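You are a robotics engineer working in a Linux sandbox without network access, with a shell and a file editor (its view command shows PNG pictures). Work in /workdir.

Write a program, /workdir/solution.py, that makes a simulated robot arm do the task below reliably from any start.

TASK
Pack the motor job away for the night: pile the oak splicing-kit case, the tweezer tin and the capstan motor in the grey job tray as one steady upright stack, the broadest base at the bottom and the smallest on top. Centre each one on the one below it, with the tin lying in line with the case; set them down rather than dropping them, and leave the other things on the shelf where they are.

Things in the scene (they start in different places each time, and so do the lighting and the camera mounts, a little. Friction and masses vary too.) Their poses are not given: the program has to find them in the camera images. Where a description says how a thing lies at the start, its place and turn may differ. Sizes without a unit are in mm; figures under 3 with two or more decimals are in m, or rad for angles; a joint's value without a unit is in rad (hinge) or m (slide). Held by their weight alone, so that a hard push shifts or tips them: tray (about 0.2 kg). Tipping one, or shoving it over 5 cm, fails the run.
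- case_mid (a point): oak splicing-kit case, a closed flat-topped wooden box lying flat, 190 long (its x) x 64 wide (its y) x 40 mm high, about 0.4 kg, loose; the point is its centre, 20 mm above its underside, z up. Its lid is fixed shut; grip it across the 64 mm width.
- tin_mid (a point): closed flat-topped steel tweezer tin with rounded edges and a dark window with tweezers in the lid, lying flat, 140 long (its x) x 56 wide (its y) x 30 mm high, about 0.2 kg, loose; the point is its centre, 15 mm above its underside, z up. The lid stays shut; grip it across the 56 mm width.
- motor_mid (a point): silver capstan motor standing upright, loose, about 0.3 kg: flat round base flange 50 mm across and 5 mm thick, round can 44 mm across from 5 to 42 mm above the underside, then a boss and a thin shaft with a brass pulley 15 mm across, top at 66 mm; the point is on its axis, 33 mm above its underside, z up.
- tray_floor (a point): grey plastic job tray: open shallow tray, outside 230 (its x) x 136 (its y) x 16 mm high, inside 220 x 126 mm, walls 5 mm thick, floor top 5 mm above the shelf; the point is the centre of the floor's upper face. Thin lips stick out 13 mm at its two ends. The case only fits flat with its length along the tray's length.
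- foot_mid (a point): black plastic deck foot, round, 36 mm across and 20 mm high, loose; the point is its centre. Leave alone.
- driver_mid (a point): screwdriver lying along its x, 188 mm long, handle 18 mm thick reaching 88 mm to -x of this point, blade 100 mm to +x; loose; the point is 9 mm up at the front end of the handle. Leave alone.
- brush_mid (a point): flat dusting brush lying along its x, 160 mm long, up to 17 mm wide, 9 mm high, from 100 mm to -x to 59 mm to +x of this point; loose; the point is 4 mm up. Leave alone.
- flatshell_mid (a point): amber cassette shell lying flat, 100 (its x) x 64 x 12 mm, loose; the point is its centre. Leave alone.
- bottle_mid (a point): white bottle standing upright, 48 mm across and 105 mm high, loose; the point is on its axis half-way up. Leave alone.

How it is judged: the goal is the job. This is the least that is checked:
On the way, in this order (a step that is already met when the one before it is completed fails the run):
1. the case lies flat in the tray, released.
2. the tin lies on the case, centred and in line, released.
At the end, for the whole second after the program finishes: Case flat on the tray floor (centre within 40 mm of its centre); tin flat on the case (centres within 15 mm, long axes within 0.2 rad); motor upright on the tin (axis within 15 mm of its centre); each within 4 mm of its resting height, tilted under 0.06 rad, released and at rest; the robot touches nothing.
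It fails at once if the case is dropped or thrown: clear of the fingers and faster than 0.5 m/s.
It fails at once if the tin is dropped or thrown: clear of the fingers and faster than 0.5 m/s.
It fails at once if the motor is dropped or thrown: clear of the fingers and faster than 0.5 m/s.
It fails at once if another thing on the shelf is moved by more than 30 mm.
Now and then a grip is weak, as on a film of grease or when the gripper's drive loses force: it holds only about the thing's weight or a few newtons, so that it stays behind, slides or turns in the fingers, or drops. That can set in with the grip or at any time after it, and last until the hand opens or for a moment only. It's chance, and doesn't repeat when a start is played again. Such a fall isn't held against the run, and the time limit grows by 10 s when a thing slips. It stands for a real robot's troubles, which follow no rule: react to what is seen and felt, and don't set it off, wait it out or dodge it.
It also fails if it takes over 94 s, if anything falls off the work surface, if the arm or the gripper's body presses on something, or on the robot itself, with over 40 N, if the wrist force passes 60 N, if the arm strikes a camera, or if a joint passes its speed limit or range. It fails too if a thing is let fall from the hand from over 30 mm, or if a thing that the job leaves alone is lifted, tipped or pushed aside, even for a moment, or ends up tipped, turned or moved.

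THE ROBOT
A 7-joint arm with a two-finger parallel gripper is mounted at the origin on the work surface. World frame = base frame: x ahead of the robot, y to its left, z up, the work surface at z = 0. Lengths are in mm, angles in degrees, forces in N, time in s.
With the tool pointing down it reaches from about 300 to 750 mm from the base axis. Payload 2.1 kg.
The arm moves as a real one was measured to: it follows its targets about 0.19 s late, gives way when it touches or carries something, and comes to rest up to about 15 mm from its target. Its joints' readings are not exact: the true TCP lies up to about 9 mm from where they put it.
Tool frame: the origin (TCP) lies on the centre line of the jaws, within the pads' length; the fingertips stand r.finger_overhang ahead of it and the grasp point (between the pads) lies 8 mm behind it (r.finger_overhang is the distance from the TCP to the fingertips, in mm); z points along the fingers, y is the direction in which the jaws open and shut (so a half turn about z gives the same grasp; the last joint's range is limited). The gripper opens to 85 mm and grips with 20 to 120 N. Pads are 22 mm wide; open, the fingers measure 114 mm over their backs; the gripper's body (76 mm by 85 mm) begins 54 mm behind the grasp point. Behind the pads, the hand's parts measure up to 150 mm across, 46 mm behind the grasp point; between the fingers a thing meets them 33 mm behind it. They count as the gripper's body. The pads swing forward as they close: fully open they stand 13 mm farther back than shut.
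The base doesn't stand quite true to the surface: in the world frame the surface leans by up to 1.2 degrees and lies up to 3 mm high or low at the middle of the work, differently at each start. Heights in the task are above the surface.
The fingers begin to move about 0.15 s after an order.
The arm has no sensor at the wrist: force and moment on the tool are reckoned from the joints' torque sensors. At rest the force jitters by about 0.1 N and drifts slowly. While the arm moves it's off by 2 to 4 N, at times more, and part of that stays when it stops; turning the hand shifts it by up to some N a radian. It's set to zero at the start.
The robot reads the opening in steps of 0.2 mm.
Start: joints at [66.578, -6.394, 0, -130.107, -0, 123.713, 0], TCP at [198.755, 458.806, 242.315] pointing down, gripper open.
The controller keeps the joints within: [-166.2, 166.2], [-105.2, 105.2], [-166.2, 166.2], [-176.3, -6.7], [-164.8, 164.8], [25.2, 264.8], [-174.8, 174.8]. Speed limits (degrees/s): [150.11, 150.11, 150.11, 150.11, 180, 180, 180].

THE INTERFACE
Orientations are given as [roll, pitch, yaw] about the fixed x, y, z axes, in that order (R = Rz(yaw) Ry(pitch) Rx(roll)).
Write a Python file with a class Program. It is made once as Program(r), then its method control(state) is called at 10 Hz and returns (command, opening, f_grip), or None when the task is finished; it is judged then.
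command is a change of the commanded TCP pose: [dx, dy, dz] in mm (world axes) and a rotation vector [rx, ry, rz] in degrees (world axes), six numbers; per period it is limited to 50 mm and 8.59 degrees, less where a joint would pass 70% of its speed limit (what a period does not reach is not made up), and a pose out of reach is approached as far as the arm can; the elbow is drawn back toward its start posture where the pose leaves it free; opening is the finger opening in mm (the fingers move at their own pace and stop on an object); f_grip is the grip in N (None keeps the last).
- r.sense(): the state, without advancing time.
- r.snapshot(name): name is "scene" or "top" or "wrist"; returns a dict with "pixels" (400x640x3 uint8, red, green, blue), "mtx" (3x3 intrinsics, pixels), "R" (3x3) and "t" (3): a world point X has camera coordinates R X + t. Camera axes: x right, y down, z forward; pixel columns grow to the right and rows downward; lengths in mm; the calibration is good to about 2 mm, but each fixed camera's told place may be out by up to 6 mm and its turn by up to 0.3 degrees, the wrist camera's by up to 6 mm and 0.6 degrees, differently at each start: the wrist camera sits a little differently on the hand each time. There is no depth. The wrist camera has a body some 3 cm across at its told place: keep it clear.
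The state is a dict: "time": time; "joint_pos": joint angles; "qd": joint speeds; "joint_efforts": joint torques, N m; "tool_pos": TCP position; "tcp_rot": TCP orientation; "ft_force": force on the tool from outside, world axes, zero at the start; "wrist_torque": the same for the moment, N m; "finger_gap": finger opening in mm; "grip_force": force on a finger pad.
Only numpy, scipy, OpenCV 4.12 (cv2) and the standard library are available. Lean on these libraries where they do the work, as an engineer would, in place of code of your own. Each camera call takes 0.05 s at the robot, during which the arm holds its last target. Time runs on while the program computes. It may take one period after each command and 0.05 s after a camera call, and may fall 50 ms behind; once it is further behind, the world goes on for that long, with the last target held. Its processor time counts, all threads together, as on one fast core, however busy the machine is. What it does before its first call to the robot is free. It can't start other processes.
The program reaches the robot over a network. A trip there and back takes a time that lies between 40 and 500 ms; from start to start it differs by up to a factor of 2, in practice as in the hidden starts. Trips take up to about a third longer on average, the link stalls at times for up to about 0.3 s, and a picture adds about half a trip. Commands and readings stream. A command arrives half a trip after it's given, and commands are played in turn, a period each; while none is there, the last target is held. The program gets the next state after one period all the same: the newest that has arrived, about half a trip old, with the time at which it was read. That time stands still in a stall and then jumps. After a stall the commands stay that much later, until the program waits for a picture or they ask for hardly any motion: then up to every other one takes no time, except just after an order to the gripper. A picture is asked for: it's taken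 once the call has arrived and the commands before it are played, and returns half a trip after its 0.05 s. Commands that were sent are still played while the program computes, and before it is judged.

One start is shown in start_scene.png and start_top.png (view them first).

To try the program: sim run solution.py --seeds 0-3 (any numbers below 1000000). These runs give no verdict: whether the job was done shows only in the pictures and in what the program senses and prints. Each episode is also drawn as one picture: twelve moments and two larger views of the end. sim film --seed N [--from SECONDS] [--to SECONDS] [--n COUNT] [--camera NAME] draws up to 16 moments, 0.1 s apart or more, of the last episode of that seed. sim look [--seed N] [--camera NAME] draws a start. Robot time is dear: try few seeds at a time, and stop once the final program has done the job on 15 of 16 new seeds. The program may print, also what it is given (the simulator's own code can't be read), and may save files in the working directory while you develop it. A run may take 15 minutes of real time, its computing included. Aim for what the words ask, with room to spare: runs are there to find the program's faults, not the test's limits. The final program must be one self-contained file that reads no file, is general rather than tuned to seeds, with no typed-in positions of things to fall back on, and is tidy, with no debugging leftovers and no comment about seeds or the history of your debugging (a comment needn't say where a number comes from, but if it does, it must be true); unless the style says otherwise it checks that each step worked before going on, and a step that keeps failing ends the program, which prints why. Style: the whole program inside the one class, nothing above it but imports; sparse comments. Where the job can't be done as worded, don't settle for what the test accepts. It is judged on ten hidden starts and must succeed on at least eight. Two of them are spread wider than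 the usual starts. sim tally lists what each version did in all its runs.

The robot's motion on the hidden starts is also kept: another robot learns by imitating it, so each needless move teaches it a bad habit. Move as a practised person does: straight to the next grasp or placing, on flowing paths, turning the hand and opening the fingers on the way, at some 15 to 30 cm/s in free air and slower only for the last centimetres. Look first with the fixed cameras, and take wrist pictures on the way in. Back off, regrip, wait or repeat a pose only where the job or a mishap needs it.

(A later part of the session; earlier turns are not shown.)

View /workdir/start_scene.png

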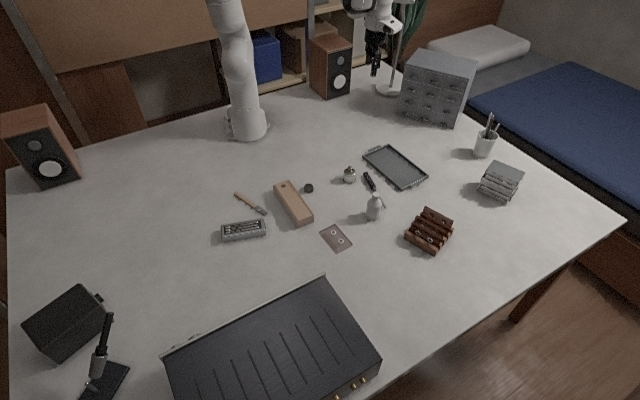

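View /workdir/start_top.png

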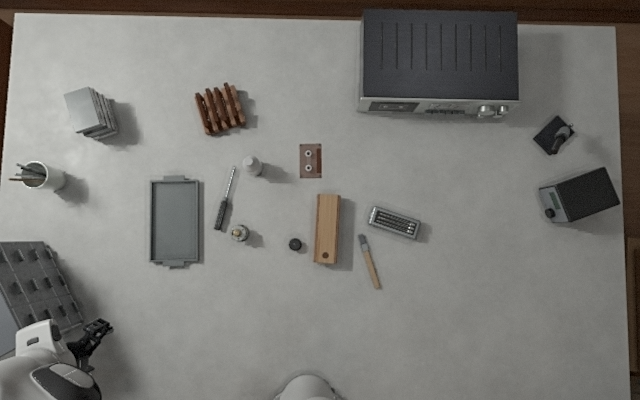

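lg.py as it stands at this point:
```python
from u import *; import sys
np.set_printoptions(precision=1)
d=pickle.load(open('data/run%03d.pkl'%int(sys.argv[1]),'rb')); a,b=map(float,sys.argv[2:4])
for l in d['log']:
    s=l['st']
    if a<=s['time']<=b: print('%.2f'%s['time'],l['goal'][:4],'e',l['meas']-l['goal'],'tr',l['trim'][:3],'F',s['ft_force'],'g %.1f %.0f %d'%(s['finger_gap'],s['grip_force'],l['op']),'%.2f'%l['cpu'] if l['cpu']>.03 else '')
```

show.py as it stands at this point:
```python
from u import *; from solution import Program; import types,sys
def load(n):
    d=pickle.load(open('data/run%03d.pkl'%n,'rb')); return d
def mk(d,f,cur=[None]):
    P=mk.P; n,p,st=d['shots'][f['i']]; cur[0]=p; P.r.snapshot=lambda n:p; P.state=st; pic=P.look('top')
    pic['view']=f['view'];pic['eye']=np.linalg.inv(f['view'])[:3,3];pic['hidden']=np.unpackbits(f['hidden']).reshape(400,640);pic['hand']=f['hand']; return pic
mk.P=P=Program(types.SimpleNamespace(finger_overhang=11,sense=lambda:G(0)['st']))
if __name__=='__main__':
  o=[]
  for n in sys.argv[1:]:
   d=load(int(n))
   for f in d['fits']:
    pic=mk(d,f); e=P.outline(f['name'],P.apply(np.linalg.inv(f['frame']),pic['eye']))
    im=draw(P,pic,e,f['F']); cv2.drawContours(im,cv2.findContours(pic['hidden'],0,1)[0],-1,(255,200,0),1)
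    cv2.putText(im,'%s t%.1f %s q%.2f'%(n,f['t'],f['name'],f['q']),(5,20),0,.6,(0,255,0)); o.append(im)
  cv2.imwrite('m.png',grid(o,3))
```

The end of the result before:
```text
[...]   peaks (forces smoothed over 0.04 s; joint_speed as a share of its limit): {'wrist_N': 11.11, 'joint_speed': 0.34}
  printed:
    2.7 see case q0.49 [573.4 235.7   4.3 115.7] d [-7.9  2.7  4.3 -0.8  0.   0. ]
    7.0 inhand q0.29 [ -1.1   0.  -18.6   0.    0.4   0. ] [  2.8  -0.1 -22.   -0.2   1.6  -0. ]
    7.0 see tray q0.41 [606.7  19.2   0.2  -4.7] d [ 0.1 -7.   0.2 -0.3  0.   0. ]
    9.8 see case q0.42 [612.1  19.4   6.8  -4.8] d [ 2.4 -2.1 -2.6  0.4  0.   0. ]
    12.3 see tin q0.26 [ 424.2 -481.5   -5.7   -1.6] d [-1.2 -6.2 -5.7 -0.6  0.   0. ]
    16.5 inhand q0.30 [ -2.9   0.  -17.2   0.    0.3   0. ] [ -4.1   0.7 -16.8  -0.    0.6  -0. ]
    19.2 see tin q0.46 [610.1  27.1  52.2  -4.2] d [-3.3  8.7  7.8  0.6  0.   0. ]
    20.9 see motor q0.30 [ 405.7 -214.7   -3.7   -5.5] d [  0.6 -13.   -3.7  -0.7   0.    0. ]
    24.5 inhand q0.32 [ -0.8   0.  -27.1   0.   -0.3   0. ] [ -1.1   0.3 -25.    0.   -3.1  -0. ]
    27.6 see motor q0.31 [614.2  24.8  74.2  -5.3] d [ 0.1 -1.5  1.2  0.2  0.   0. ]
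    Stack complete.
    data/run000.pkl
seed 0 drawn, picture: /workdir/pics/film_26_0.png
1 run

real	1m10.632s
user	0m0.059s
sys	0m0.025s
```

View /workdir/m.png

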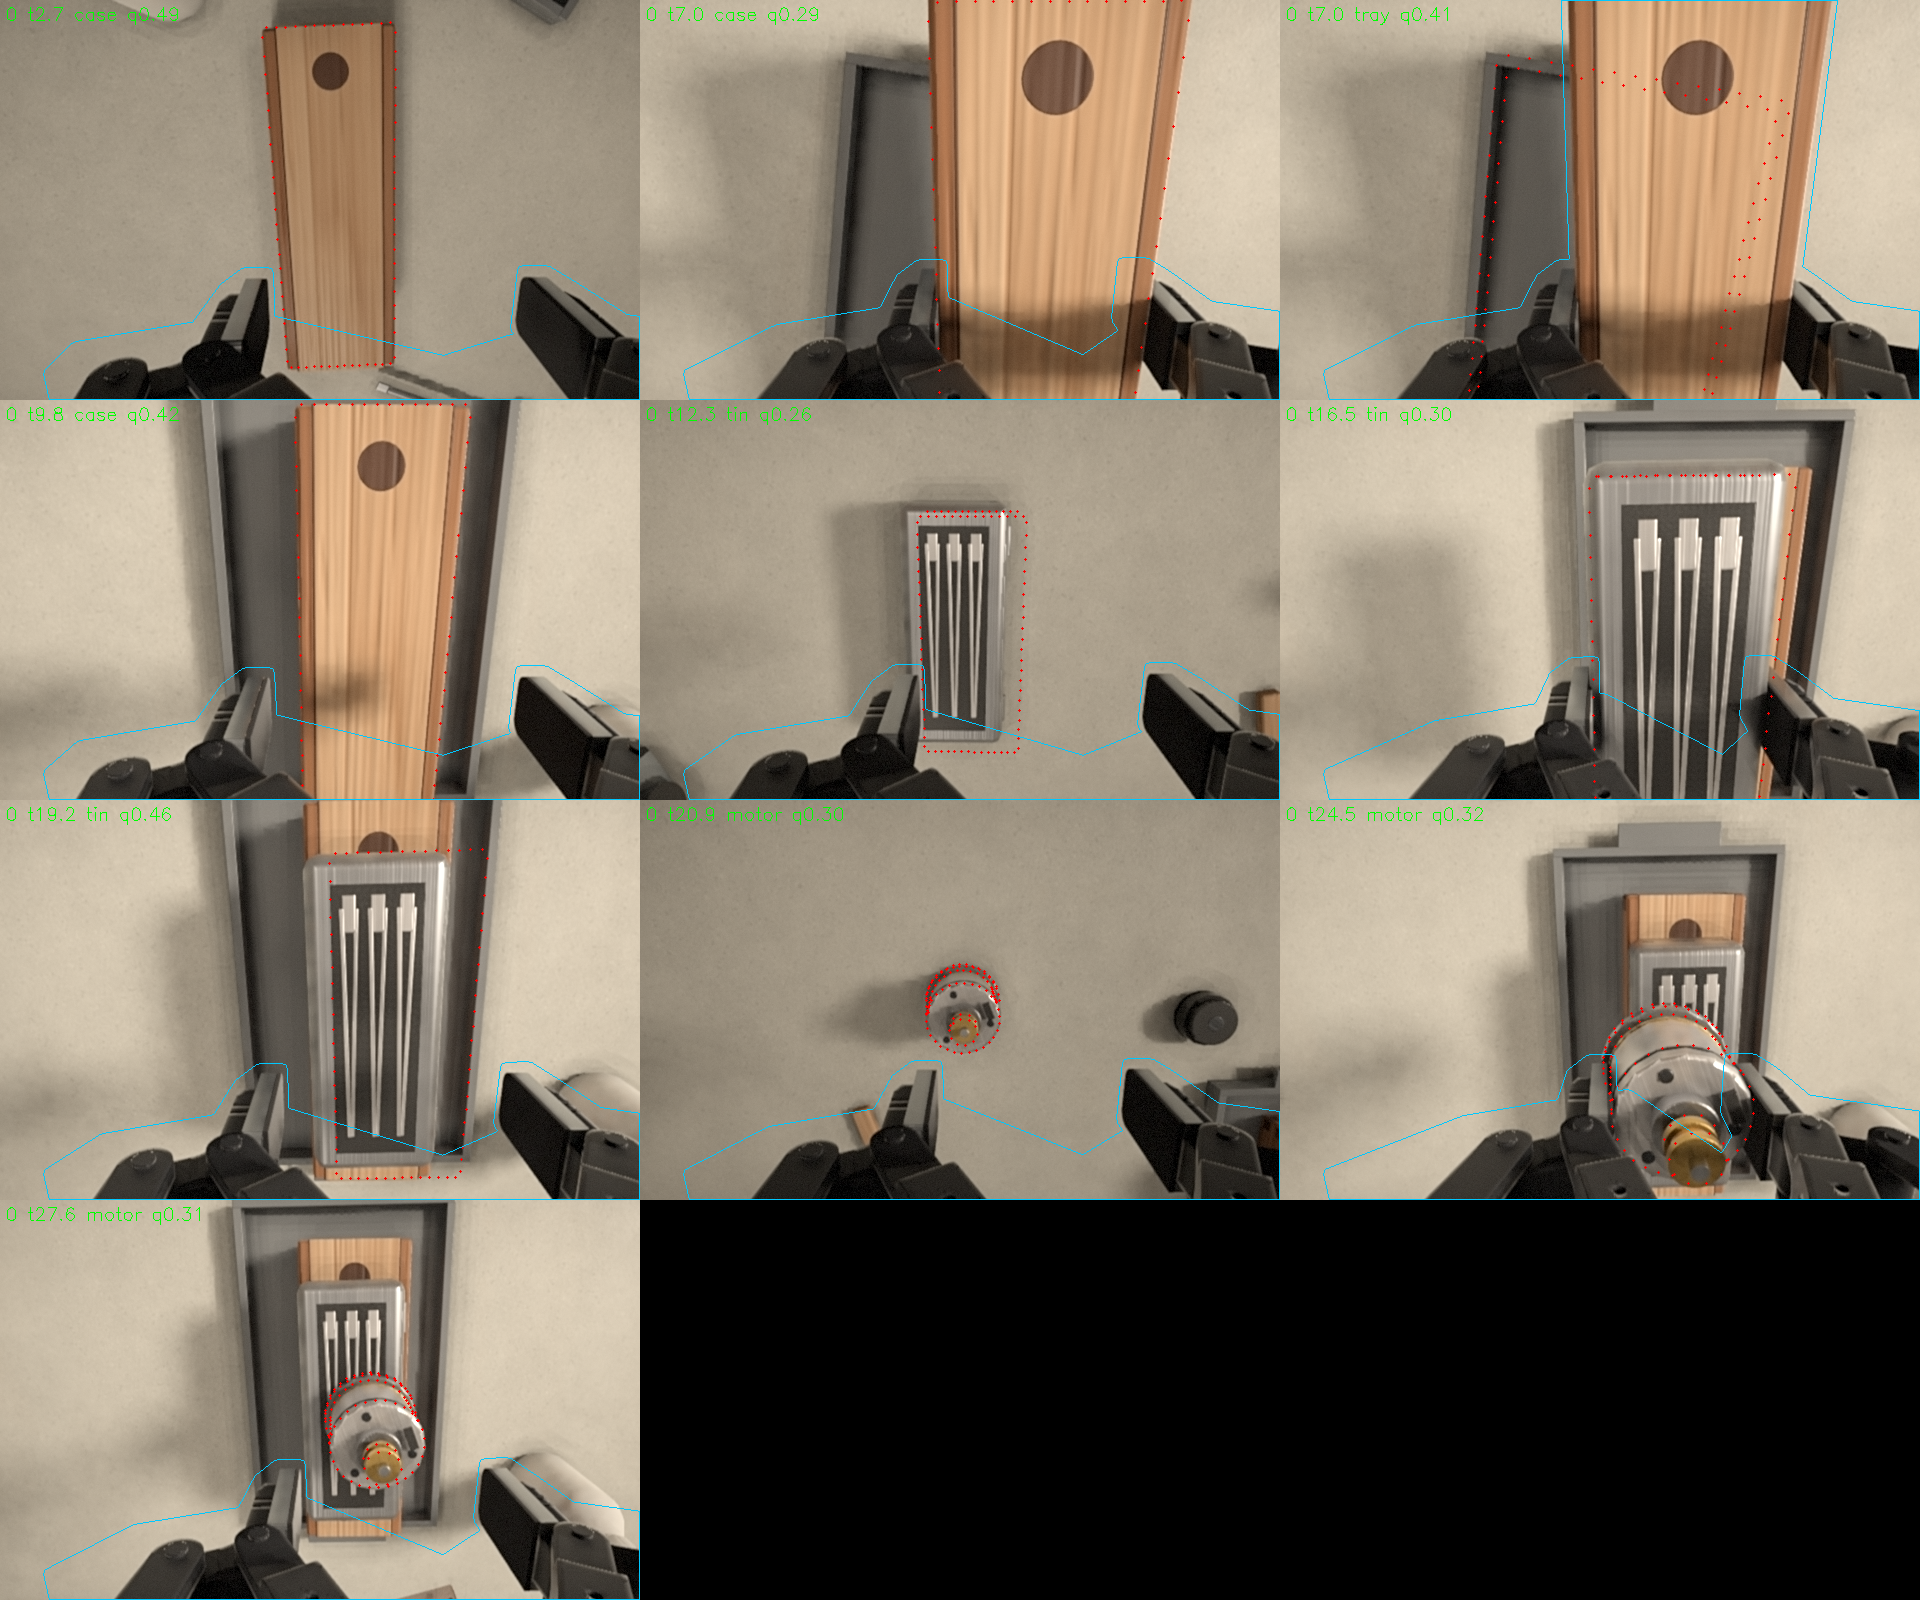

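```bash
cd /workdir; python3 lg.py 0 0 20; cat > t4.py <<'E'
from show import *
d=load(0); o=[]
def rect(pic,F,z,k=6,L=160,W=80):
    A=F@np.array([[1/k,0,-L/2],[0,-1/k,W/2],[0,0,z],[0,0,1.]])
    im=cv2.warpPerspective(pic['rgb'],pic['mtx']@pic['view'][:3]@A,(L*k,W*k),flags=cv2.WARP_INVERSE_MAP|cv2.INTER_CUBIC)[...,::-1].clip(0,255).astype('u1').copy()
    for x in range(0,L*k,10*k):
        for y in range(0,W*k,10*k): cv2.circle(im,(x,y),2,(0,0,255),-1)
    return im
f=d['fits']
o.append(rect(mk(d,f[6]),f[6]['frame'],30));o.append(rect(mk(d,f[5]),f[5]['frame'],30));o.append(rect(mk(d,f[4]),f[4]['F'],30));
im=cv2.resize(mk(d,f[8])['rgb'][160:400,180:660,::-1].astype('u1'),None,fx=2,fy=2);o.append(cv2.resize(im,(960,480)))
cv2.imwrite('m.png',grid(o,2))
E
python3 t4.py
```

View /workdir/m.png

```text
0.00 [199.2 458.2 241.1  66.6] e [-0.5  0.3  0.  -0.1  0.  -0. ] tr [-0.  0.  0.] F [0. 0. 0.] g 85.5 0 85 1.19
0.72 [203.8 455.5 241.1  67.3] e [-5.1  3.1 -0.  -0.7  0.  -0. ] tr [-0. -0.  0.] F [-0.  -0.1 -0.1] g 85.5 0 85 
0.82 [214.9 448.8 241.1  68.7] e [-16.3   9.7  -0.   -2.1   0.    0. ] tr [ 0. -0.  0.] F [-0.  -0.2 -0.1] g 85.5 0 85 
0.92 [232.6 438.3 241.1  71.1] e [-33.9  20.2   0.   -4.5   0.    0. ] tr [ 0.3 -0.2  0. ] F [-0.1 -0.1 -0.2] g 85.1 0 85 
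1.02 [254.4 425.4 241.1  73.9] e [-53.7  32.2  -0.1  -7.    0.    0. ] tr [ 0.8 -0.7  0. ] F [-0.9  0.7 -0.3] g 85.1 0 85 
1.12 [276.7 412.1 241.1  76.9] e [-68.7  41.8  -0.5  -8.8   0.1   0.1] tr [ 1.2 -1.1  0.1] F [-2.6  1.3 -1.2] g 85.1 0 85 
1.22 [299.  398.9 241.1  79.8] e [-75.9  47.2  -1.1  -9.9   0.1   0.3] tr [ 1.4 -1.5  0.2] F [-1.1  1.1 -0.9] g 85.1 0 85 
1.32 [321.3 385.6 241.1  82.7] e [-76.4  48.5  -1.5 -10.5   0.2   0.4] tr [ 1.5 -1.7  0.4] F [-2.2  1.9 -1.3] g 85.1 0 85 
1.42 [343.6 372.4 241.1  85.7] e [-74.2  46.9  -1.7 -10.8   0.1   0.5] tr [ 1.5 -1.9  0.6] F [-1.8  1.3 -0.8] g 85.1 0 85 
1.52 [365.9 359.1 241.1  88.6] e [-72.8  44.   -1.9 -11.    0.1   0.6] tr [ 1.4 -1.9  0.7] F [-1.6  0.9  0.3] g 85.1 0 85 
1.62 [388.2 345.9 241.1  91.5] e [-73.8  40.9  -2.  -11.   -0.    0.7] tr [ 1.5 -1.7  0.9] F [-1.   0.2 -0.2] g 85.1 0 85 
1.72 [410.5 332.6 240.6  94.5] e [-76.   39.   -0.8 -11.   -0.2   0.7] tr [ 1.5 -1.4  1. ] F [-1.7  0.9 -1.2] g 85.1 0 85 
1.82 [432.8 319.3 236.3  97.4] e [-78.   38.4   4.7 -10.9  -0.5   0.6] tr [ 1.7 -1.1  1. ] F [-2.   0.5 -0.7] g 85.1 0 85 
1.92 [455.1 306.1 225.8 100.3] e [-79.2  38.3  16.1 -10.8  -0.6   0.3] tr [ 1.8 -0.9  0.9] F [-2.2  0.9 -0.5] g 85.1 0 85 
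2.02 [477.4 292.8 209.1 103.3] e [-79.6  38.2  32.8 -10.7  -0.6   0.1] tr [ 2.  -0.6  0.7] F [-3.7  1.  -0.1] g 85.1 0 85 
2.12 [499.7 279.6 188.6 106.2] e [-80.2  37.2  50.9 -10.5  -0.3  -0.1] tr [ 2.2 -0.2  0.4] F [-3.9  0.3  0.1] g 85.1 0 85 
2.22 [522.  266.3 167.6 109.2] e [-80.6  36.4  65.2 -10.3   0.1  -0.3] tr [2.3 0.1 0. ] F [-4.8 -0.1 -0.1] g 85.1 0 85 
2.32 [543.7 253.4 147.1 112. ] e [-80.9  36.4  73.  -10.2   0.2  -0.4] tr [ 2.6  0.5 -0.3] F [-3.5 -0.1  0.8] g 85.1 0 85 
2.42 [561.4 242.9 130.1 114.3] e [-77.3  34.4  71.7  -9.5   0.2  -0.3] tr [ 2.8  0.8 -0.5] F [-3.7  0.1  0.8] g 85.1 0 85 
2.52 [572.6 236.2 117.  115.8] e [-67.1  28.1  63.1  -8.    0.3  -0.1] tr [ 3.1  1.2 -0.7] F [-3.8  0.   0.4] g 85.1 0 85 
2.62 [577.2 233.5 106.8 116.4] e [-50.2  17.2  51.2  -5.8   0.5   0.1] tr [ 3.4  1.7 -0.8] F [-3.6  0.2 -0.1] g 85.1 0 85 
2.72 [577.6 233.3  97.5 116.5] e [-31.4   4.9  40.3  -3.6   0.7   0.4] tr [ 3.9  2.6 -0.9] F [-4.   0.1 -1.4] g 85.1 0 85 0.03
2.95 [576.4 233.9  87.5 116.3] e [-5.1 -8.9 17.9 -0.4  0.8  0.9] tr [3.3 4.8 0.4] F [-3.1 -0.7 -0. ] g 85.1 0 85 
3.05 [574.7 234.9  78.7 116. ] e [-0.7 -9.  21.5  0.3  0.8  0.9] tr [3.2 6.2 1.3] F [-2.5 -0.7 -0.9] g 85.1 0 85 
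3.15 [573.6 235.6  72.4 115.8] e [ 0.9 -6.2 24.4  0.8  0.6  0.7] tr [3.7 6.5 1.5] F [-4.  -1.9 -0.5] g 85.1 0 85 
3.25 [573.4 235.7  66.4 115.7] e [ 0.8 -2.2 25.7  1.   0.4  0.5] tr [4.2 6.  1.1] F [-3.9 -1.2  1.1] g 85.1 0 85 
3.35 [573.4 235.7  58.3 115.7] e [ 0.4  1.2 27.2  1.2  0.3  0.4] tr [4.4 5.3 0.6] F [-4.5 -1.2  0.4] g 85.1 0 85 
3.45 [573.4 235.7  47.4 115.7] e [ 0.3  3.2 30.8  1.3  0.2  0.3] tr [4.3 4.5 0.2] F [-5.1 -0.4  0.8] g 85.1 0 85 
3.55 [573.4 235.7  36.5 115.7] e [ 0.6  3.4 34.3  1.2  0.1  0.2] tr [ 4.1  4.  -0.1] F [-5.   0.2 -0.2] g 85.1 0 85 
3.65 [573.4 235.7  28.7 115.7] e [ 1.2  2.6 34.2  1.1  0.1  0.2] tr [ 3.9  3.7 -0.4] F [-4.3 -0.4 -0.3] g 85.1 0 85 
3.75 [573.4 235.7  25.2 115.7] e [ 1.6  1.4 28.4  1.   0.1  0.1] tr [ 3.6  3.7 -0.7] F [-4.5  0.  -0.7] g 85.1 0 85 
3.85 [573.4 235.7  24.7 115.7] e [ 1.5  0.3 18.1  0.8  0.   0.1] tr [ 3.4  3.7 -0.9] F [-4.7 -1.3  0.8] g 85.1 0 85 
3.95 [573.4 235.7  24.7 115.7] e [ 1.1 -0.4  8.   0.7  0.   0.1] tr [ 3.4  3.7 -0.9] F [-4.8 -0.5 -0.2] g 85.1 0 0 
4.05 [573.4 235.7  24.7 115.7] e [ 0.4 -0.5  0.7  0.5 -0.   0.2] tr [ 3.4  3.7 -0.9] F [-4.3  0.4 -0.7] g 85.1 0 0 
4.15 [573.4 235.7  24.7 115.7] e [-0.1 -0.1 -2.7  0.3 -0.2  0.2] tr [ 3.4  3.7 -0.9] F [-3.8 -0.1 -0.1] g 85.1 0 0 
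4.25 [573.4 235.7  24.7 115.7] e [-0.2  0.7 -3.   0.2 -0.3  0.1] tr [ 3.4  3.7 -0.9] F [-3.  -0.4  0.4] g 72.9 0 0 
4.35 [573.4 235.7  25.4 115.7] e [ 0.6  1.4 -2.5  0.1 -0.4 -0.1] tr [ 3.2  3.3 -0.3] F [-4.  -1.1 -3.4] g 63.1 70 0 
4.45 [573.4 235.7  30.7 115.7] e [ 0.   1.6 -8.7  0.  -0.6 -0. ] tr [3.2 3.  0.3] F [-4.5 -1.6  0. ] g 63.1 71 0 
4.55 [573.4 235.4  43.3 115.6] e [  0.1   1.9 -21.2   0.1  -0.7  -0. ] tr [3.2 2.7 0.8] F [-4.1 -0.9  1.9] g 63.1 71 0 
4.65 [573.4 233.4  62.1 114.4] e [  0.3   3.9 -40.    1.2  -0.6  -0.1] tr [3.2 2.4 1.5] F [-4.2 -0.7 -0.6] g 63.1 71 0 
4.75 [573.4 228.5  83.5 111.5] e [  0.6   8.8 -60.9   4.   -0.5  -0.1] tr [3.  2.2 2.3] F [-4.3 -1.1 -4.8] g 63.1 70 0 
4.85 [573.4 220.6 102.4 107. ] e [  2.1  17.  -76.5   8.2  -0.4  -0.4] tr [2.7 1.9 3.1] F [-4.4 -1.1 -6.3] g 63.1 70 0 
4.95 [573.4 211.  114.9 101.4] e [  4.6  27.  -78.7  12.8  -0.3  -0.7] tr [2.1 1.3 3.9] F [-4.3 -0.3 -6.7] g 63.3 52 0 
5.05 [573.4 201.2 120.2  95.7] e [  6.5  35.9 -65.8  16.2  -0.4  -0.9] tr [1.3 0.5 4.7] F [-3.7  0.3 -6. ] g 62.9 74 0 
5.15 [573.4 191.3 120.9  90. ] e [  9.   41.1 -43.4  18.2  -0.5  -1. ] tr [ 0.5 -0.2  5.4] F [-4.9  0.5 -3.9] g 62.9 74 0 
5.25 [573.4 181.5 120.9  84.3] e [ 11.   42.4 -21.9  19.1  -0.6  -1.1] tr [-0.2 -0.7  5.9] F [-3.5 -0.5 -3.6] g 62.9 74 0 
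5.35 [573.4 171.6 120.9  78.6] e [11.  40.9 -7.7 19.4 -0.6 -1.1] tr [-1. -1.  6.] F [-2.7  0.7 -1.9] g 62.9 74 0 
5.45 [573.4 161.8 120.9  72.8] e [ 9.6 38.2 -2.2 19.5 -0.5 -1. ] tr [-1.6 -1.3  6. ] F [-2.5  0.9 -2.8] g 62.9 74 0 
5.55 [573.4 151.9 120.9  67.1] e [ 7.2 35.8 -3.  19.6 -0.3 -0.6] tr [-2.  -1.4  6.2] F [-1.8  2.  -3.1] g 62.9 74 0 
5.65 [573.3 142.1 120.9  61.4] e [ 4.8 34.2 -5.9 19.6  0.1 -0.2] tr [-2.3 -1.5  6.6] F [-1.9  0.5 -4. ] g 62.9 74 0 
5.75 [573.3 132.2 120.9  55.7] e [ 3.1 33.3 -8.3 19.7  0.5  0.1] tr [-2.4 -1.5  7.2] F [-0.9  1.6 -4. ] g 62.9 74 0 
5.85 [573.3 122.3 120.7  50. ] e [ 2.4 32.9 -9.  19.7  0.8  0.2] tr [-2.6 -1.5  7.8] F [-0.3  1.6 -4.8] g 62.9 74 0 
5.95 [573.3 112.5 119.4  44.2] e [ 2.1 32.6 -7.3 19.8  1.   0.1] tr [-2.7 -1.5  8.4] F [ 0.3  1.  -4.8] g 62.9 74 0 
6.05 [573.3 102.6 116.1  38.5] e [ 1.9 32.2 -2.9 19.8  1.1  0. ] tr [-2.8 -1.5  8.9] F [-0.2  1.  -4.5] g 62.9 74 0 
6.15 [573.3  92.8 110.9  32.8] e [ 1.5 31.7  3.5 19.8  1.2 -0.1] tr [-2.9 -1.5  9.3] F [ 1.3  1.4 -3.7] g 62.9 74 0 
6.25 [573.3  82.9 104.5  27.1] e [ 0.7 31.3 10.3 20.   1.4 -0.1] tr [-2.9 -1.4  9.5] F [ 0.8  1.  -4.2] g 62.9 74 0 
6.35 [573.3  73.1  98.   21.4] e [-0.5 31.1 15.9 20.2  1.5 -0.2] tr [-2.8 -1.3  9.6] F [ 1.8  0.3 -3.6] g 62.9 74 0 
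6.45 [573.3  63.2  91.5  15.6] e [-1.3 30.8 19.6 20.4  1.6 -0.4] tr [-2.7 -1.2  9.6] F [ 1.7  0.4 -3.8] g 62.9 74 0 
6.55 [573.2  53.4  84.9   9.9] e [-2.7 30.6 22.  20.4  1.6 -0.6] tr [-2.5 -1.1  9.6] F [ 1.4 -0.3 -4.1] g 62.9 74 0 
6.65 [573.2  43.8  78.6   4.4] e [-4.5 30.4 23.9 20.3  1.4 -0.7] tr [-2.2 -1.   9.4] F [ 2.9 -0.8 -4.3] g 62.9 74 0 
6.75 [573.2  35.9  73.4  -0.2] e [-6.1 28.6 24.3 19.1  1.2 -0.7] tr [-1.8 -1.   9.1] F [ 2.  -0.9 -3.7] g 62.9 74 0 
6.85 [573.2  31.   70.1  -3. ] e [-7.  24.  22.1 16.3  1.  -0.7] tr [-1.3 -0.9  8.8] F [ 3.  -1.  -4.1] g 62.9 74 0 
6.95 [574.   28.8  68.5  -4.2] e [-8.2 16.8 17.6 12.   0.9 -0.8] tr [-0.6 -0.8  8.4] F [ 2.  -2.8 -3.6] g 62.9 74 0 0.11
7.18 [579.7  26.9  66.1  -4.4] e [-13.7   2.3   7.5   3.4   0.7  -1. ] tr [0.2 0.3 8.7] F [ 3.7 -2.8 -4.4] g 62.9 74 0 
7.28 [590.5  23.9  61.1  -4.5] e [-24.3   3.1  10.4   2.2   0.7  -1. ] tr [1.4 1.3 8.8] F [ 4.  -2.9 -4.5] g 62.9 74 0 
7.38 [601.2  20.9  54.2  -4.6] e [-34.4   5.   16.5   1.3   0.6  -1. ] tr [2.6 1.8 8.4] F [ 3.3 -3.5 -4.2] g 62.9 74 0 
7.48 [606.9  19.3  47.3  -4.6] e [-38.2   5.9  22.6   0.8   0.4  -0.9] tr [3.8 1.9 7.6] F [ 2.9 -3.5 -4.3] g 62.9 74 0 
7.58 [607.7  19.1  41.5  -4.7] e [-32.7   5.1  26.7   0.5   0.2  -0.7] tr [5.  1.8 7.6] F [ 2.7 -2.8 -4.3] g 62.9 74 0 
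7.68 [607.7  19.1  37.6  -4.7] e [-23.2   3.1  26.8   0.    0.   -0.5] tr [6.3 1.7 7.6] F [ 2.7 -3.  -3.3] g 62.9 74 0 
7.78 [607.7  19.1  34.8  -4.7] e [-14.6   0.6  22.5  -0.3  -0.1  -0.5] tr [7.6 1.9 7.6] F [ 3.6 -2.4 -3.9] g 62.9 74 0 
7.88 [607.7  19.1  32.3  -4.7] e [-9.1 -1.3 16.4 -0.5 -0.  -0.5] tr [8.9 2.3 7.6] F [ 3.2 -3.5 -3.5] g 62.9 74 0 
7.98 [607.7  19.1  29.8  -4.7] e [-6.4 -1.8 11.1 -0.6  0.1 -0.5] tr [9.8 2.7 7.6] F [ 3.  -4.  -3.7] g 62.9 74 0 
8.08 [607.7  19.1  27.3  -4.7] e [-4.7 -1.1  8.4 -0.6  0.2 -0.4] tr [10.4  2.8  7.6] F [ 3.6 -2.8 -4.1] g 62.9 74 0 
8.18 [607.7  19.1  24.8  -4.7] e [-3.1  0.1  8.  -0.5  0.2 -0.2] tr [10.7  2.6  7.6] F [ 3.2 -3.7 -3.8] g 62.9 74 0 
8.28 [607.7  19.1  22.3  -4.7] e [-1.6  1.3  8.8 -0.5  0.2  0.1] tr [10.8  2.2  7.6] F [ 2.4 -3.7 -3.1] g 62.9 74 0 
8.38 [607.7  19.1  19.8  -4.7] e [-0.5  2.1  9.9 -0.6  0.1  0.3] tr [10.7  1.7  7.6] F [ 2.2 -4.  -3. ] g 62.9 74 0 
8.48 [607.7  19.1  17.3  -4.7] e [ 0.9  2.4 11.6 -0.6 -0.1  0.5] tr [10.4  1.3  7.6] F [ 2.7 -4.1 -1.1] g 62.9 74 0 
8.58 [607.7  19.1  14.8  -4.7] e [ 1.8  2.5 13.8 -0.7 -0.3  0.7] tr [10.   0.8  7.6] F [ 1.9 -3.5 -0.5] g 62.9 74 0 
8.68 [607.7  19.1  26.2  -4.7] e [ 2.5  2.4  2.  -0.7 -0.4  0.8] tr [10.   0.8  7.6] F [ 1.3 -3.6  0.5] g 62.9 74 0 
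8.78 [607.7  19.1  26.2  -4.7] e [ 3.   2.2  1.7 -0.5 -0.5  0.8] tr [10.   0.8  7.6] F [ 1.4 -3.4  2.3] g 62.9 75 84 
8.88 [607.7  19.1  26.2  -4.7] e [ 3.5  1.9  1.9 -0.3 -0.6  0.7] tr [10.   0.8  7.6] F [ 1.7 -2.9 -0.6] g 62.9 75 84 
8.98 [607.7  19.1  26.2  -4.7] e [ 3.9  1.6  2.1 -0.1 -0.6  0.6] tr [10.   0.8  7.6] F [ 2.1 -3.7 -2.4] g 62.9 74 84 
9.08 [607.6  19.1  26.9  -4.7] e [ 4.8  1.4  1.8  0.1 -0.7  0.6] tr [10.   0.8  7.6] F [ 1.5 -4.1 -0.1] g 75.6 0 84 
9.18 [606.4  19.2  32.3  -4.7] e [ 7.4  1.2 -2.6  0.2 -0.8  0.6] tr [10.   0.8  7.6] F [ 2.6 -3.5  0.2] g 84.0 0 84 
9.28 [603.8  19.4  45.1  -4.7] e [ 10.9   0.9 -15.    0.3  -0.9   0.7] tr [10.   0.8  7.6] F [ 2.4 -3.6  0.6] g 84.0 0 84 
9.38 [599.9  19.7  64.4  -4.7] e [ 15.2   0.4 -34.    0.5  -0.9   0.7] tr [7.8 0.6 7.1] F [ 2.9 -3.2 -0.3] g 84.0 0 84 
9.48 [595.5  20.1  86.2  -4.7] e [ 20.5  -0.2 -54.4   0.5  -1.1   0.6] tr [6.1 0.4 7.4] F [ 3.2 -3.9 -1.8] g 84.0 0 84 
9.58 [591.6  20.4 105.5  -4.7] e [ 26.5  -0.5 -67.3   0.5  -1.4   0.5] tr [4.5 0.4 7.7] F [ 2.3 -3.6 -1.3] g 84.0 0 84 
9.68 [589.   20.6 118.2  -4.7] e [ 29.5  -0.2 -66.9   0.5  -1.4   0.5] tr [2.8 0.3 8.1] F [ 3.7 -4.1 -2.5] g 84.0 0 84 
9.78 [587.7  20.1 123.7  -4.7] e [ 29.3   1.  -52.1   0.4  -1.3   0.5] tr [0.9 0.2 8.4] F [ 3.5 -4.2 -1.4] g 84.0 0 78 0.16
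10.01 [585.7  15.  124.4  -4.6] e [21.9  7.3 -5.7  0.2 -1.3  0.7] tr [-0.6 -0.1  7.1] F [ 2.2 -3.4 -0.2] g 84.0 0 78 
10.11 [581.4   2.6 124.4  -4.5] e [22.  19.7  3.2  0.1 -1.4  0.7] tr [-2.4 -0.5  5.4] F [ 3.3 -2.5  1.5] g 84.0 0 78 
10.21 [574.5 -17.1 124.4  -4.4] e [24.7 38.6  5.3 -0.1 -1.2  0.7] tr [-4.  -0.9  3.8] F [ 3.4 -3.4 -0.4] g 78.0 0 78 
10.31 [566.  -41.3 124.4  -4.2] e [29.  59.2  3.5 -0.4 -0.8  0.5] tr [-5.  -1.2  3.5] F [ 3.9 -2.7  0.6] g 78.0 0 78 
10.41 [557.3 -66.1 124.4  -4. ] e [32.1 75.  -0.1 -1.  -0.3  0.2] tr [-5.5 -1.5  3.9] F [ 3.9 -1.4 -0.2] g 78.0 0 78 
10.51 [548.5 -90.8 124.4  -3.8] e [33.4 83.9 -3.5 -1.4  0.3  0. ] tr [-5.9 -1.7  4.4] F [ 3.2 -1.4 -0.2] g 78.0 0 78 
10.61 [ 539.8 -115.6  124.4   -3.7] e [33.4 85.7 -5.2 -1.6  0.8 -0.1] tr [-6.1 -1.8  4.9] F [ 4.5 -2.4 -0.5] g 78.0 0 78 
10.71 [ 531.1 -140.4  124.4   -3.5] e [32.6 83.5 -4.9 -1.7  1.1 -0.1] tr [-6.3 -1.8  5.3] F [ 2.9 -3.4  0.4] g 78.0 0 78 
10.81 [ 522.4 -165.2  124.4   -3.3] e [31.3 81.3 -3.3 -1.8  1.3 -0.1] tr [-6.5 -1.8  5.6] F [ 3.3 -3.2 -0.1] g 78.0 0 78 
10.91 [ 513.7 -190.   124.4   -3.1] e [30.  80.1 -1.5 -1.7  1.3 -0. ] tr [-6.5 -1.7  5.6] F [ 4.  -2.9 -1. ] g 78.0 0 78 
11.01 [ 505.  -214.8  124.4   -2.9] e [28.8 79.8 -0.1 -1.6  1.2 -0. ] tr [-6.5 -1.7  5.6] F [ 3.4 -3.2 -1. ] g 78.0 0 78 
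11.11 [ 496.3 -239.6  124.4   -2.7] e [27.7 80.   0.7 -1.5  1.1 -0. ] tr [-6.4 -1.6  5.5] F [ 2.9 -3.6 -1.1] g 78.0 0 78 
11.21 [ 487.6 -264.4  124.3   -2.6] e [26.7 80.2  1.1 -1.3  1.  -0.1] tr [-6.3 -1.6  5.4] F [ 3.4 -2.7 -0.4] g 78.0 0 78 
11.31 [ 478.8 -289.2  123.7   -2.4] e [25.8 80.2  1.8 -1.1  0.9 -0.2] tr [-6.1 -1.6  5.3] F [ 4.  -2.7 -0.9] g 78.0 0 78 
11.41 [ 470.1 -314.   122.3   -2.2] e [24.2 80.5  3.5 -1.   0.9 -0.3] tr [-5.8 -1.5  5.2] F [ 3.7 -2.8 -1.3] g 78.0 0 78 
11.51 [ 461.4 -338.8  120.1   -2. ] e [21.5 81.4  6.1 -0.8  0.8 -0.4] tr [-5.3 -1.5  5. ] F [ 3.6 -2.5 -0.9] g 78.0 0 78 
11.61 [ 452.7 -363.6  117.4   -1.8] e [18.6 83.2  9.7 -0.7  0.6 -0.4] tr [-4.6 -1.6  4.7] F [ 2.6 -2.5 -0.2] g 78.0 0 78 
11.71 [ 444.  -388.4  114.7   -1.7] e [17.  85.1 13.7 -0.6  0.3 -0.4] tr [-3.8 -1.6  4.1] F [ 4.4 -2.7 -0.6] g 78.0 0 78 
11.81 [ 435.3 -413.2  111.9   -1.5] e [16.7 86.5 16.7 -0.6 -0.  -0.4] tr [-3.  -1.8  3.4] F [ 3.1 -2.8 -0.5] g 78.0 0 78 
11.91 [ 426.8 -437.4  109.2   -1.3] e [17.  86.8 17.7 -0.6 -0.3 -0.4] tr [-2.3 -1.9  2.7] F [ 3.9 -2.1 -0.1] g 78.0 0 78 
12.01 [ 419.9 -457.1  106.7   -1.2] e [16.1 82.2 17.1 -0.6 -0.5 -0.5] tr [-1.6 -2.   2. ] F [ 3.  -3.2 -0.6] g 78.0 0 78 
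12.11 [ 415.5 -469.5  102.8   -1.1] e [12.9 69.6 17.1 -0.5 -0.6 -0.7] tr [-0.9 -2.2  1.4] F [ 3.8 -2.   0.9] g 78.0 0 78 
12.21 [ 413.7 -474.6   96.4   -1. ] e [ 7.2 49.6 19.4 -0.4 -0.7 -1. ] tr [-0.2 -2.3  0.9] F [ 3.4 -2.9 -0. ] g 78.0 0 78 
12.31 [ 413.9 -475.4   87.5   -1. ] e [-0.7 27.7 24.  -0.2 -0.6 -1.2] tr [ 1.  -2.3  0.5] F [ 3.4 -2.8 -0.1] g 78.0 0 78 0.06
12.54 [ 416.7 -477.1   77.5   -1.2] e [-11.7   0.8  21.7   0.1  -0.2  -1.2] tr [ 3.3 -0.8  1.3] F [ 3.  -3.5 -0.1] g 78.0 0 78 
12.64 [ 421.  -479.6   68.7   -1.5] e [-14.5   1.9  26.    0.4  -0.1  -1. ] tr [4.6 0.2 1.7] F [ 2.7 -3.   0.3] g 78.0 0 78 
12.74 [ 423.8 -481.3   62.3   -1.6] e [-14.2   5.4  27.4   0.9   0.   -0.7] tr [4.9 0.  1.6] F [ 3.  -2.6  0.7] g 78.0 0 78 
12.84 [ 424.2 -481.5   56.1   -1.6] e [-10.5   7.7  27.2   1.2   0.1  -0.3] tr [ 5.1 -1.   1.2] F [ 2.8 -3.4  0.5] g 78.0 0 78 
12.94 [ 424.2 -481.5   47.4   -1.6] e [-6.2  8.6 28.3  1.4  0.2  0.1] tr [ 5.1 -2.3  0.7] F [ 3.1 -3.6  0.2] g 78.0 0 78 
13.04 [ 424.2 -481.5   35.8   -1.6] e [-2.9  7.9 32.2  1.5  0.4  0.4] tr [ 5.2 -3.5  0.3] F [ 3.8 -3.3  0.1] g 78.0 0 78 
13.14 [ 424.2 -481.5   24.1   -1.6] e [-1.7  6.8 36.2  1.4  0.6  0.7] tr [ 5.4 -4.4  0.1] F [ 3.3 -3.7  0. ] g 78.0 0 78 
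13.24 [ 424.2 -481.5   15.7   -1.6] e [-1.5  5.1 36.5  1.2  0.6  0.9] tr [ 5.7 -5.  -0.2] F [ 2.4 -3.8 -0.2] g 78.0 0 78 
13.34 [ 424.2 -481.5   12.    -1.6] e [-1.7  3.5 30.5  0.9  0.6  0.8] tr [ 6.  -5.3 -0.5] F [ 1.8 -2.9  0.8] g 78.0 0 78 
13.44 [ 424.2 -481.5   11.5   -1.6] e [-2.   2.3 19.7  0.7  0.5  0.8] tr [ 6.3 -5.6 -0.7] F [ 1.9 -2.1 -0. ] g 78.0 0 78 
13.54 [ 424.2 -481.5   11.5   -1.6] e [-2.   1.8  8.9  0.5  0.4  0.7] tr [ 6.3 -5.6 -0.7] F [ 3.4 -2.3 -0.6] g 78.0 0 0 
13.64 [ 424.2 -481.5   11.5   -1.6] e [-1.4  1.6  1.1  0.3  0.3  0.7] tr [ 6.3 -5.6 -0.7] F [ 2.9 -4.8 -1.2] g 78.0 0 0 
13.74 [ 424.2 -481.5   11.5   -1.6] e [-0.4  1.4 -2.5  0.2  0.2  0.7] tr [ 6.3 -5.6 -0.7] F [ 3.9 -3.5 -0.6] g 78.0 0 0 
13.84 [ 424.2 -481.5   11.5   -1.6] e [ 0.9  0.7 -2.4  0.  -0.   0.6] tr [ 6.3 -5.6 -0.7] F [ 2.8 -3.1  0.1] g 65.4 0 0 
13.94 [ 424.2 -481.5   12.1   -1.6] e [ 2.7 -1.2 -0.6 -0.  -0.3  0.5] tr [ 5.5 -5.2 -0.7] F [ 1.1 -2.8 -1.2] g 54.9 68 0 
14.04 [ 424.2 -481.5   17.    -1.6] e [ 3.7 -1.3 -5.3 -0.1 -0.5  0.6] tr [ 4.6 -4.9 -0.8] F [ 2.3 -2.6 -2. ] g 54.9 68 0 
14.14 [ 424.2 -481.5   28.4   -1.6] e [  3.6  -0.6 -17.8  -0.2  -0.5   0.7] tr [ 4.  -4.9 -0.4] F [ 2.2 -2.3  0.9] g 54.9 68 0 
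14.24 [ 424.4 -480.9   45.5   -1.7] e [  3.4  -1.3 -35.   -0.2  -0.4   0.7] tr [ 3.4 -4.8  0.1] F [ 2.5 -2.8  0.4] g 54.9 68 0 
14.34 [ 426.4 -475.8   65.    -1.7] e [  1.5  -6.7 -54.2  -0.2  -0.3   0.5] tr [ 2.9 -4.7  0.8] F [ 2.3 -3.  -2.6] g 54.9 68 0 
14.44 [ 431.2 -463.3   82.1   -1.8] e [ -2.8 -20.6 -68.5  -0.1  -0.3   0.2] tr [ 2.4 -4.3  1.7] F [ 2.9 -3.2 -4.4] g 54.9 68 0 
14.54 [ 438.7 -443.4   93.5   -1.9] e [ -7.9 -43.  -70.4   0.1  -0.6  -0.3] tr [ 1.6 -3.5  2.5] F [ 1.7 -3.5 -5.1] g 54.9 68 0 
14.64 [ 448.  -419.    98.4   -2. ] e [-13.5 -67.3 -58.5   0.2  -0.8  -0.5] tr [ 0.7 -2.6  3.3] F [ 3.  -4.5 -4.7] g 54.9 68 0 
14.74 [ 457.6 -393.9   99.    -2.2] e [-17.6 -86.5 -38.5   0.2  -1.1  -0.5] tr [-0.3 -1.8  4.1] F [ 3.1 -5.4 -2.6] g 54.9 68 0 
14.84 [ 467.1 -368.9   99.    -2.4] e [-19.9 -97.1 -19.9   0.2  -1.3  -0.4] tr [-1.  -1.3  4.6] F [ 2.  -4.9 -1.8] g 54.9 68 0 
14.94 [ 476.6 -343.9   99.    -2.5] e [-20.  -98.9  -7.7   0.3  -1.3  -0.2] tr [-1.7 -0.9  4.8] F [ 2.7 -4.4 -1.4] g 54.9 68 0 
15.04 [ 486.2 -318.8   99.    -2.7] e [-19.8 -94.5  -2.9   0.4  -1.    0.1] tr [-2.4 -0.6  4.9] F [ 2.2 -4.5 -1.3] g 54.9 68 0 
15.14 [ 495.7 -293.8   99.    -2.8] e [-20.9 -88.4  -2.8   0.6  -0.4   0.6] tr [-3.1 -0.5  5.1] F [ 2.5 -3.8 -2.4] g 54.9 68 0 
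15.24 [ 505.2 -268.8   99.    -3. ] e [-23.  -83.8  -4.3   0.7   0.4   1.1] tr [-3.6 -0.5  5.5] F [ 3.4 -3.3 -2.9] g 54.9 68 0 
15.34 [ 514.8 -243.7   99.    -3.2] e [-25.2 -81.9  -5.4   0.7   0.8   1.2] tr [-3.9 -0.5  6. ] F [ 2.9 -3.8 -3.9] g 54.9 68 0 
15.44 [ 524.3 -218.7   99.    -3.3] e [-27.  -81.6  -5.7   0.7   1.    1.2] tr [-4.1 -0.6  6.5] F [ 2.4 -3.7 -2.8] g 54.9 68 0 
15.54 [ 533.8 -193.7   99.    -3.5] e [-28.4 -81.8  -5.4   0.7   1.1   1.1] tr [-4.3 -0.6  6.9] F [ 2.8 -4.7 -2.8] g 54.9 68 0 
15.64 [ 543.4 -168.6   99.    -3.6] e [-29.5 -81.7  -4.6   0.6   1.1   1. ] tr [-4.4 -0.6  7.3] F [ 4.7 -3.3 -3.9] g 54.9 68 0 
15.74 [ 552.9 -143.6   99.    -3.8] e [-30.5 -81.3  -3.7   0.6   1.1   0.8] tr [-4.4 -0.6  7.5] F [ 2.6 -3.9 -2.4] g 54.9 68 0 
15.84 [ 562.4 -118.6   99.    -4. ] e [-31.4 -80.8  -2.8   0.6   1.    0.7] tr [-4.4 -0.7  7.7] F [ 2.3 -3.9 -2. ] g 54.9 68 0 
15.94 [571.9 -93.5  99.   -4.1] e [-32.2 -80.3  -2.    0.6   1.    0.6] tr [-4.4 -0.7  7.9] F [ 3.7 -3.6 -2.4] g 54.9 68 0 
16.04 [581.5 -68.5  99.   -4.3] e [-33.7 -79.9  -1.7   0.6   0.9   0.4] tr [-4.2 -0.8  8. ] F [ 3.4 -4.9 -2.6] g 54.9 68 0 
16.14 [591.  -43.4  99.   -4.4] e [-36.4 -79.4  -1.4   0.6   0.9   0.3] tr [-3.9 -0.9  8.1] F [ 3.2 -4.5 -2.9] g 54.9 68 0 
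16.24 [600.3 -19.   99.   -4.6] e [-39.3 -78.5  -0.2   0.6   0.8   0.2] tr [-3.4 -0.9  8.1] F [ 3.1 -3.9 -2.4] g 54.9 68 0 
16.34 [607.9   0.8  99.   -4.7] e [-39.5 -73.6   2.3   0.6   0.4   0. ] tr [-2.7 -1.   7.8] F [ 2.7 -4.8 -1.8] g 54.9 68 0 
16.44 [612.6  13.4  99.   -4.8] e [-35.5 -61.5   5.    0.5  -0.1  -0.1] tr [-2.  -1.1  7.3] F [ 3.6 -3.5 -2.3] g 54.9 68 0 
16.54 [614.6  18.5  98.7  -4.8] e [-27.9 -42.7   6.7   0.4  -0.7  -0.1] tr [-1.2 -1.2  6.6] F [ 3.7 -2.5 -1.7] g 54.9 68 0 0.05
16.77 [614.8  19.1  96.7  -4.8] e [-11.4  -3.3   6.2   0.2  -1.1   0. ] tr [-1.3 -2.5  6.1] F [ 4.  -2.7 -3.1] g 54.9 68 0 
16.88 [614.8  19.1  92.2  -4.8] e [-8.7  0.7  8.9  0.2 -1.1  0.1] tr [-0.7 -3.8  5.9] F [ 3.7 -3.8 -1.7] g 54.9 68 0 
16.98 [614.8  19.1  86.   -4.8] e [-6.9  0.8 13.8  0.  -0.9  0.1] tr [ 0.4 -4.5  5.7] F [ 2.9 -4.7 -2.3] g 54.9 68 0 
17.07 [614.8  19.1  79.7  -4.8] e [-5.7  0.3 18.5 -0.  -0.8  0.1] tr [ 1.5 -4.3  5.4] F [ 3.4 -3.  -0.7] g 54.9 68 0 
17.18 [614.8  19.1  74.5  -4.8] e [-5.3 -0.9 20.9 -0.2 -0.6  0.1] tr [ 2.3 -3.8  5.4] F [ 2.8 -3.4 -1.6] g 54.9 68 0 
17.27 [614.8  19.1  70.7  -4.8] e [-5.4 -2.4 19.8 -0.3 -0.3  0. ] tr [ 3.2 -3.2  5.4] F [ 4.  -4.3 -1.8] g 54.9 68 0 
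17.38 [614.8  19.1  68.   -4.8] e [-5.8 -3.3 16.5 -0.4  0.2 -0.1] tr [ 4.2 -2.5  5.4] F [ 3.2 -4.5 -2.1] g 54.9 68 0 
17.48 [614.8  19.1  65.5  -4.8] e [-6.  -3.2 12.9 -0.4  0.6 -0.1] tr [ 5.3 -2.   5.4] F [ 2.4 -5.  -2.9] g 54.9 68 0 
17.57 [614.8  19.1  63.   -4.8] e [-5.9 -2.5 10.3 -0.3  0.9 -0.2] tr [ 6.3 -1.7  5.4] F [ 2.8 -3.8 -3.8] g 54.9 68 0 
17.68 [614.8  19.1  60.5  -4.8] e [-5.4 -1.8  9.4 -0.2  1.1 -0.3] tr [ 7.2 -1.4  5.4] F [ 2.2 -3.8 -3.1] g 54.9 68 0 
17.77 [614.8  19.1  58.   -4.8] e [-4.5 -1.2  9.6 -0.1  1.2 -0.3] tr [ 7.8 -1.3  5.4] F [ 2.2 -2.6 -2.5] g 54.9 68 0 
17.88 [614.8  19.1  55.5  -4.8] e [-3.2 -0.9 10.2 -0.1  1.  -0.4] tr [ 8.2 -1.2  5.4] F [ 2.5 -2.8 -2.8] g 54.9 68 0 
17.98 [614.8  19.1  53.   -4.8] e [-2.2 -0.8 10.7 -0.1  0.8 -0.4] tr [ 8.5 -1.1  5.4] F [ 3.  -3.7 -1.5] g 54.9 68 0 
18.07 [614.8  19.1  59.7  -4.8] e [-1.  -0.9  2.  -0.1  0.5 -0.4] tr [ 8.5 -1.1  5.4] F [ 2.4 -2.8  2.8] g 54.9 68 0 
18.18 [614.8  19.1  59.7  -4.8] e [ 0.6 -1.1  1.9 -0.1  0.2 -0.4] tr [ 8.5 -1.1  5.4] F [ 3.  -3.1 -0.4] g 54.9 68 76 
18.27 [614.8  19.1  59.7  -4.8] e [ 1.5 -1.2  1.8 -0.  -0.  -0.4] tr [ 8.5 -1.1  5.4] F [ 2.3 -3.7 -0.7] g 54.9 68 76 
18.38 [614.8  19.1  59.7  -4.8] e [ 1.8 -1.3  2.  -0.  -0.  -0.5] tr [ 8.5 -1.1  5.4] F [ 2.7 -4.2 -2.1] g 54.9 68 76 
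18.48 [614.7  19.1  60.3  -4.8] e [ 2.4 -1.5  1.7 -0.  -0.1 -0.5] tr [ 8.5 -1.1  5.4] F [ 3.2 -4.1 -0. ] g 67.9 0 76 
18.57 [613.6  19.2  65.3  -4.8] e [ 4.4 -1.8 -2.7 -0.  -0.2 -0.6] tr [ 8.5 -1.1  5.4] F [ 3.2 -3.9  0.5] g 76.0 0 76 
18.68 [611.   19.5  77.   -4.8] e [  7.4  -2.2 -14.   -0.   -0.3  -0.6] tr [ 8.5 -1.1  5.4] F [ 2.8 -3.4 -0.5] g 76.0 0 76 
18.77 [607.1  19.8  94.6  -4.8] e [ 11.7  -2.6 -31.4   0.   -0.3  -0.7] tr [ 7.3 -0.5  5. ] F [ 2.6 -3.4 -0.9] g 76.0 0 76 
18.88 [602.7  20.2 114.5  -4.8] e [ 17.2  -3.  -50.2   0.   -0.4  -0.7] tr [ 6.1 -0.1  5.3] F [ 3.3 -4.3 -1.5] g 76.0 0 76 
18.98 [598.8  20.5 132.1  -4.8] e [ 23.2  -3.  -62.8   0.   -0.9  -0.7] tr [4.6 0.1 5.8] F [ 2.5 -4.1 -2.1] g 76.0 0 76 
19.07 [596.2  20.7 143.8  -4.8] e [ 27.   -2.7 -63.   -0.1  -1.2  -0.6] tr [3.  0.2 6.2] F [ 3.4 -3.9 -2.1] g 76.0 0 76 
19.18 [594.6  20.4 148.8  -4.8] e [ 27.7  -1.9 -49.7  -0.3  -1.2  -0.6] tr [1.  0.4 6.6] F [ 2.5 -2.3 -1.9] g 76.0 0 66 0.11
19.40 [591.1  16.6 149.4  -4.8] e [23.2  2.9 -6.9 -0.5 -1.4 -0.6] tr [-0.5  0.5  5.4] F [ 3.2 -3.9  0.4] g 76.0 0 66 
19.50 [582.7   7.3 149.4  -4.8] e [27.7 12.4  1.4 -0.5 -1.5 -0.6] tr [-2.3  0.6  3.9] F [ 3.8 -3.   0.1] g 76.0 0 66 
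19.60 [569.4  -7.3 149.4  -4.8] e [36.9 26.9  3.3 -0.5 -1.3 -0.5] tr [-3.7  0.5  2.7] F [ 4.5 -2.2  0.1] g 66.2 0 66 
19.70 [553.1 -25.3 149.4  -4.8] e [48.1 42.8  1.4 -0.3 -0.9 -0.5] tr [-4.6  0.3  2.8] F [ 4.  -3.2  0.7] g 66.0 0 66 
19.80 [536.4 -43.8 149.4  -4.8] e [56.5 54.9 -2.2 -0.2 -0.2 -0.6] tr [-5.2  0.   3.5] F [ 4.6 -2.2 -0.2] g 66.0 0 66 
19.90 [519.7 -62.2 149.4  -4.8] e [61.  61.5 -5.4 -0.1  0.6 -0.7] tr [-5.5 -0.2  4.5] F [ 4.9 -2.2  0.1] g 66.0 0 66 
20.00 [503.  -80.7 149.4  -4.8] e [62.1 62.5 -6.5 -0.1  1.4 -0.7] tr [-5.8 -0.2  5.2] F [ 3.7 -1.4 -1.3] g 66.0 0 66
```

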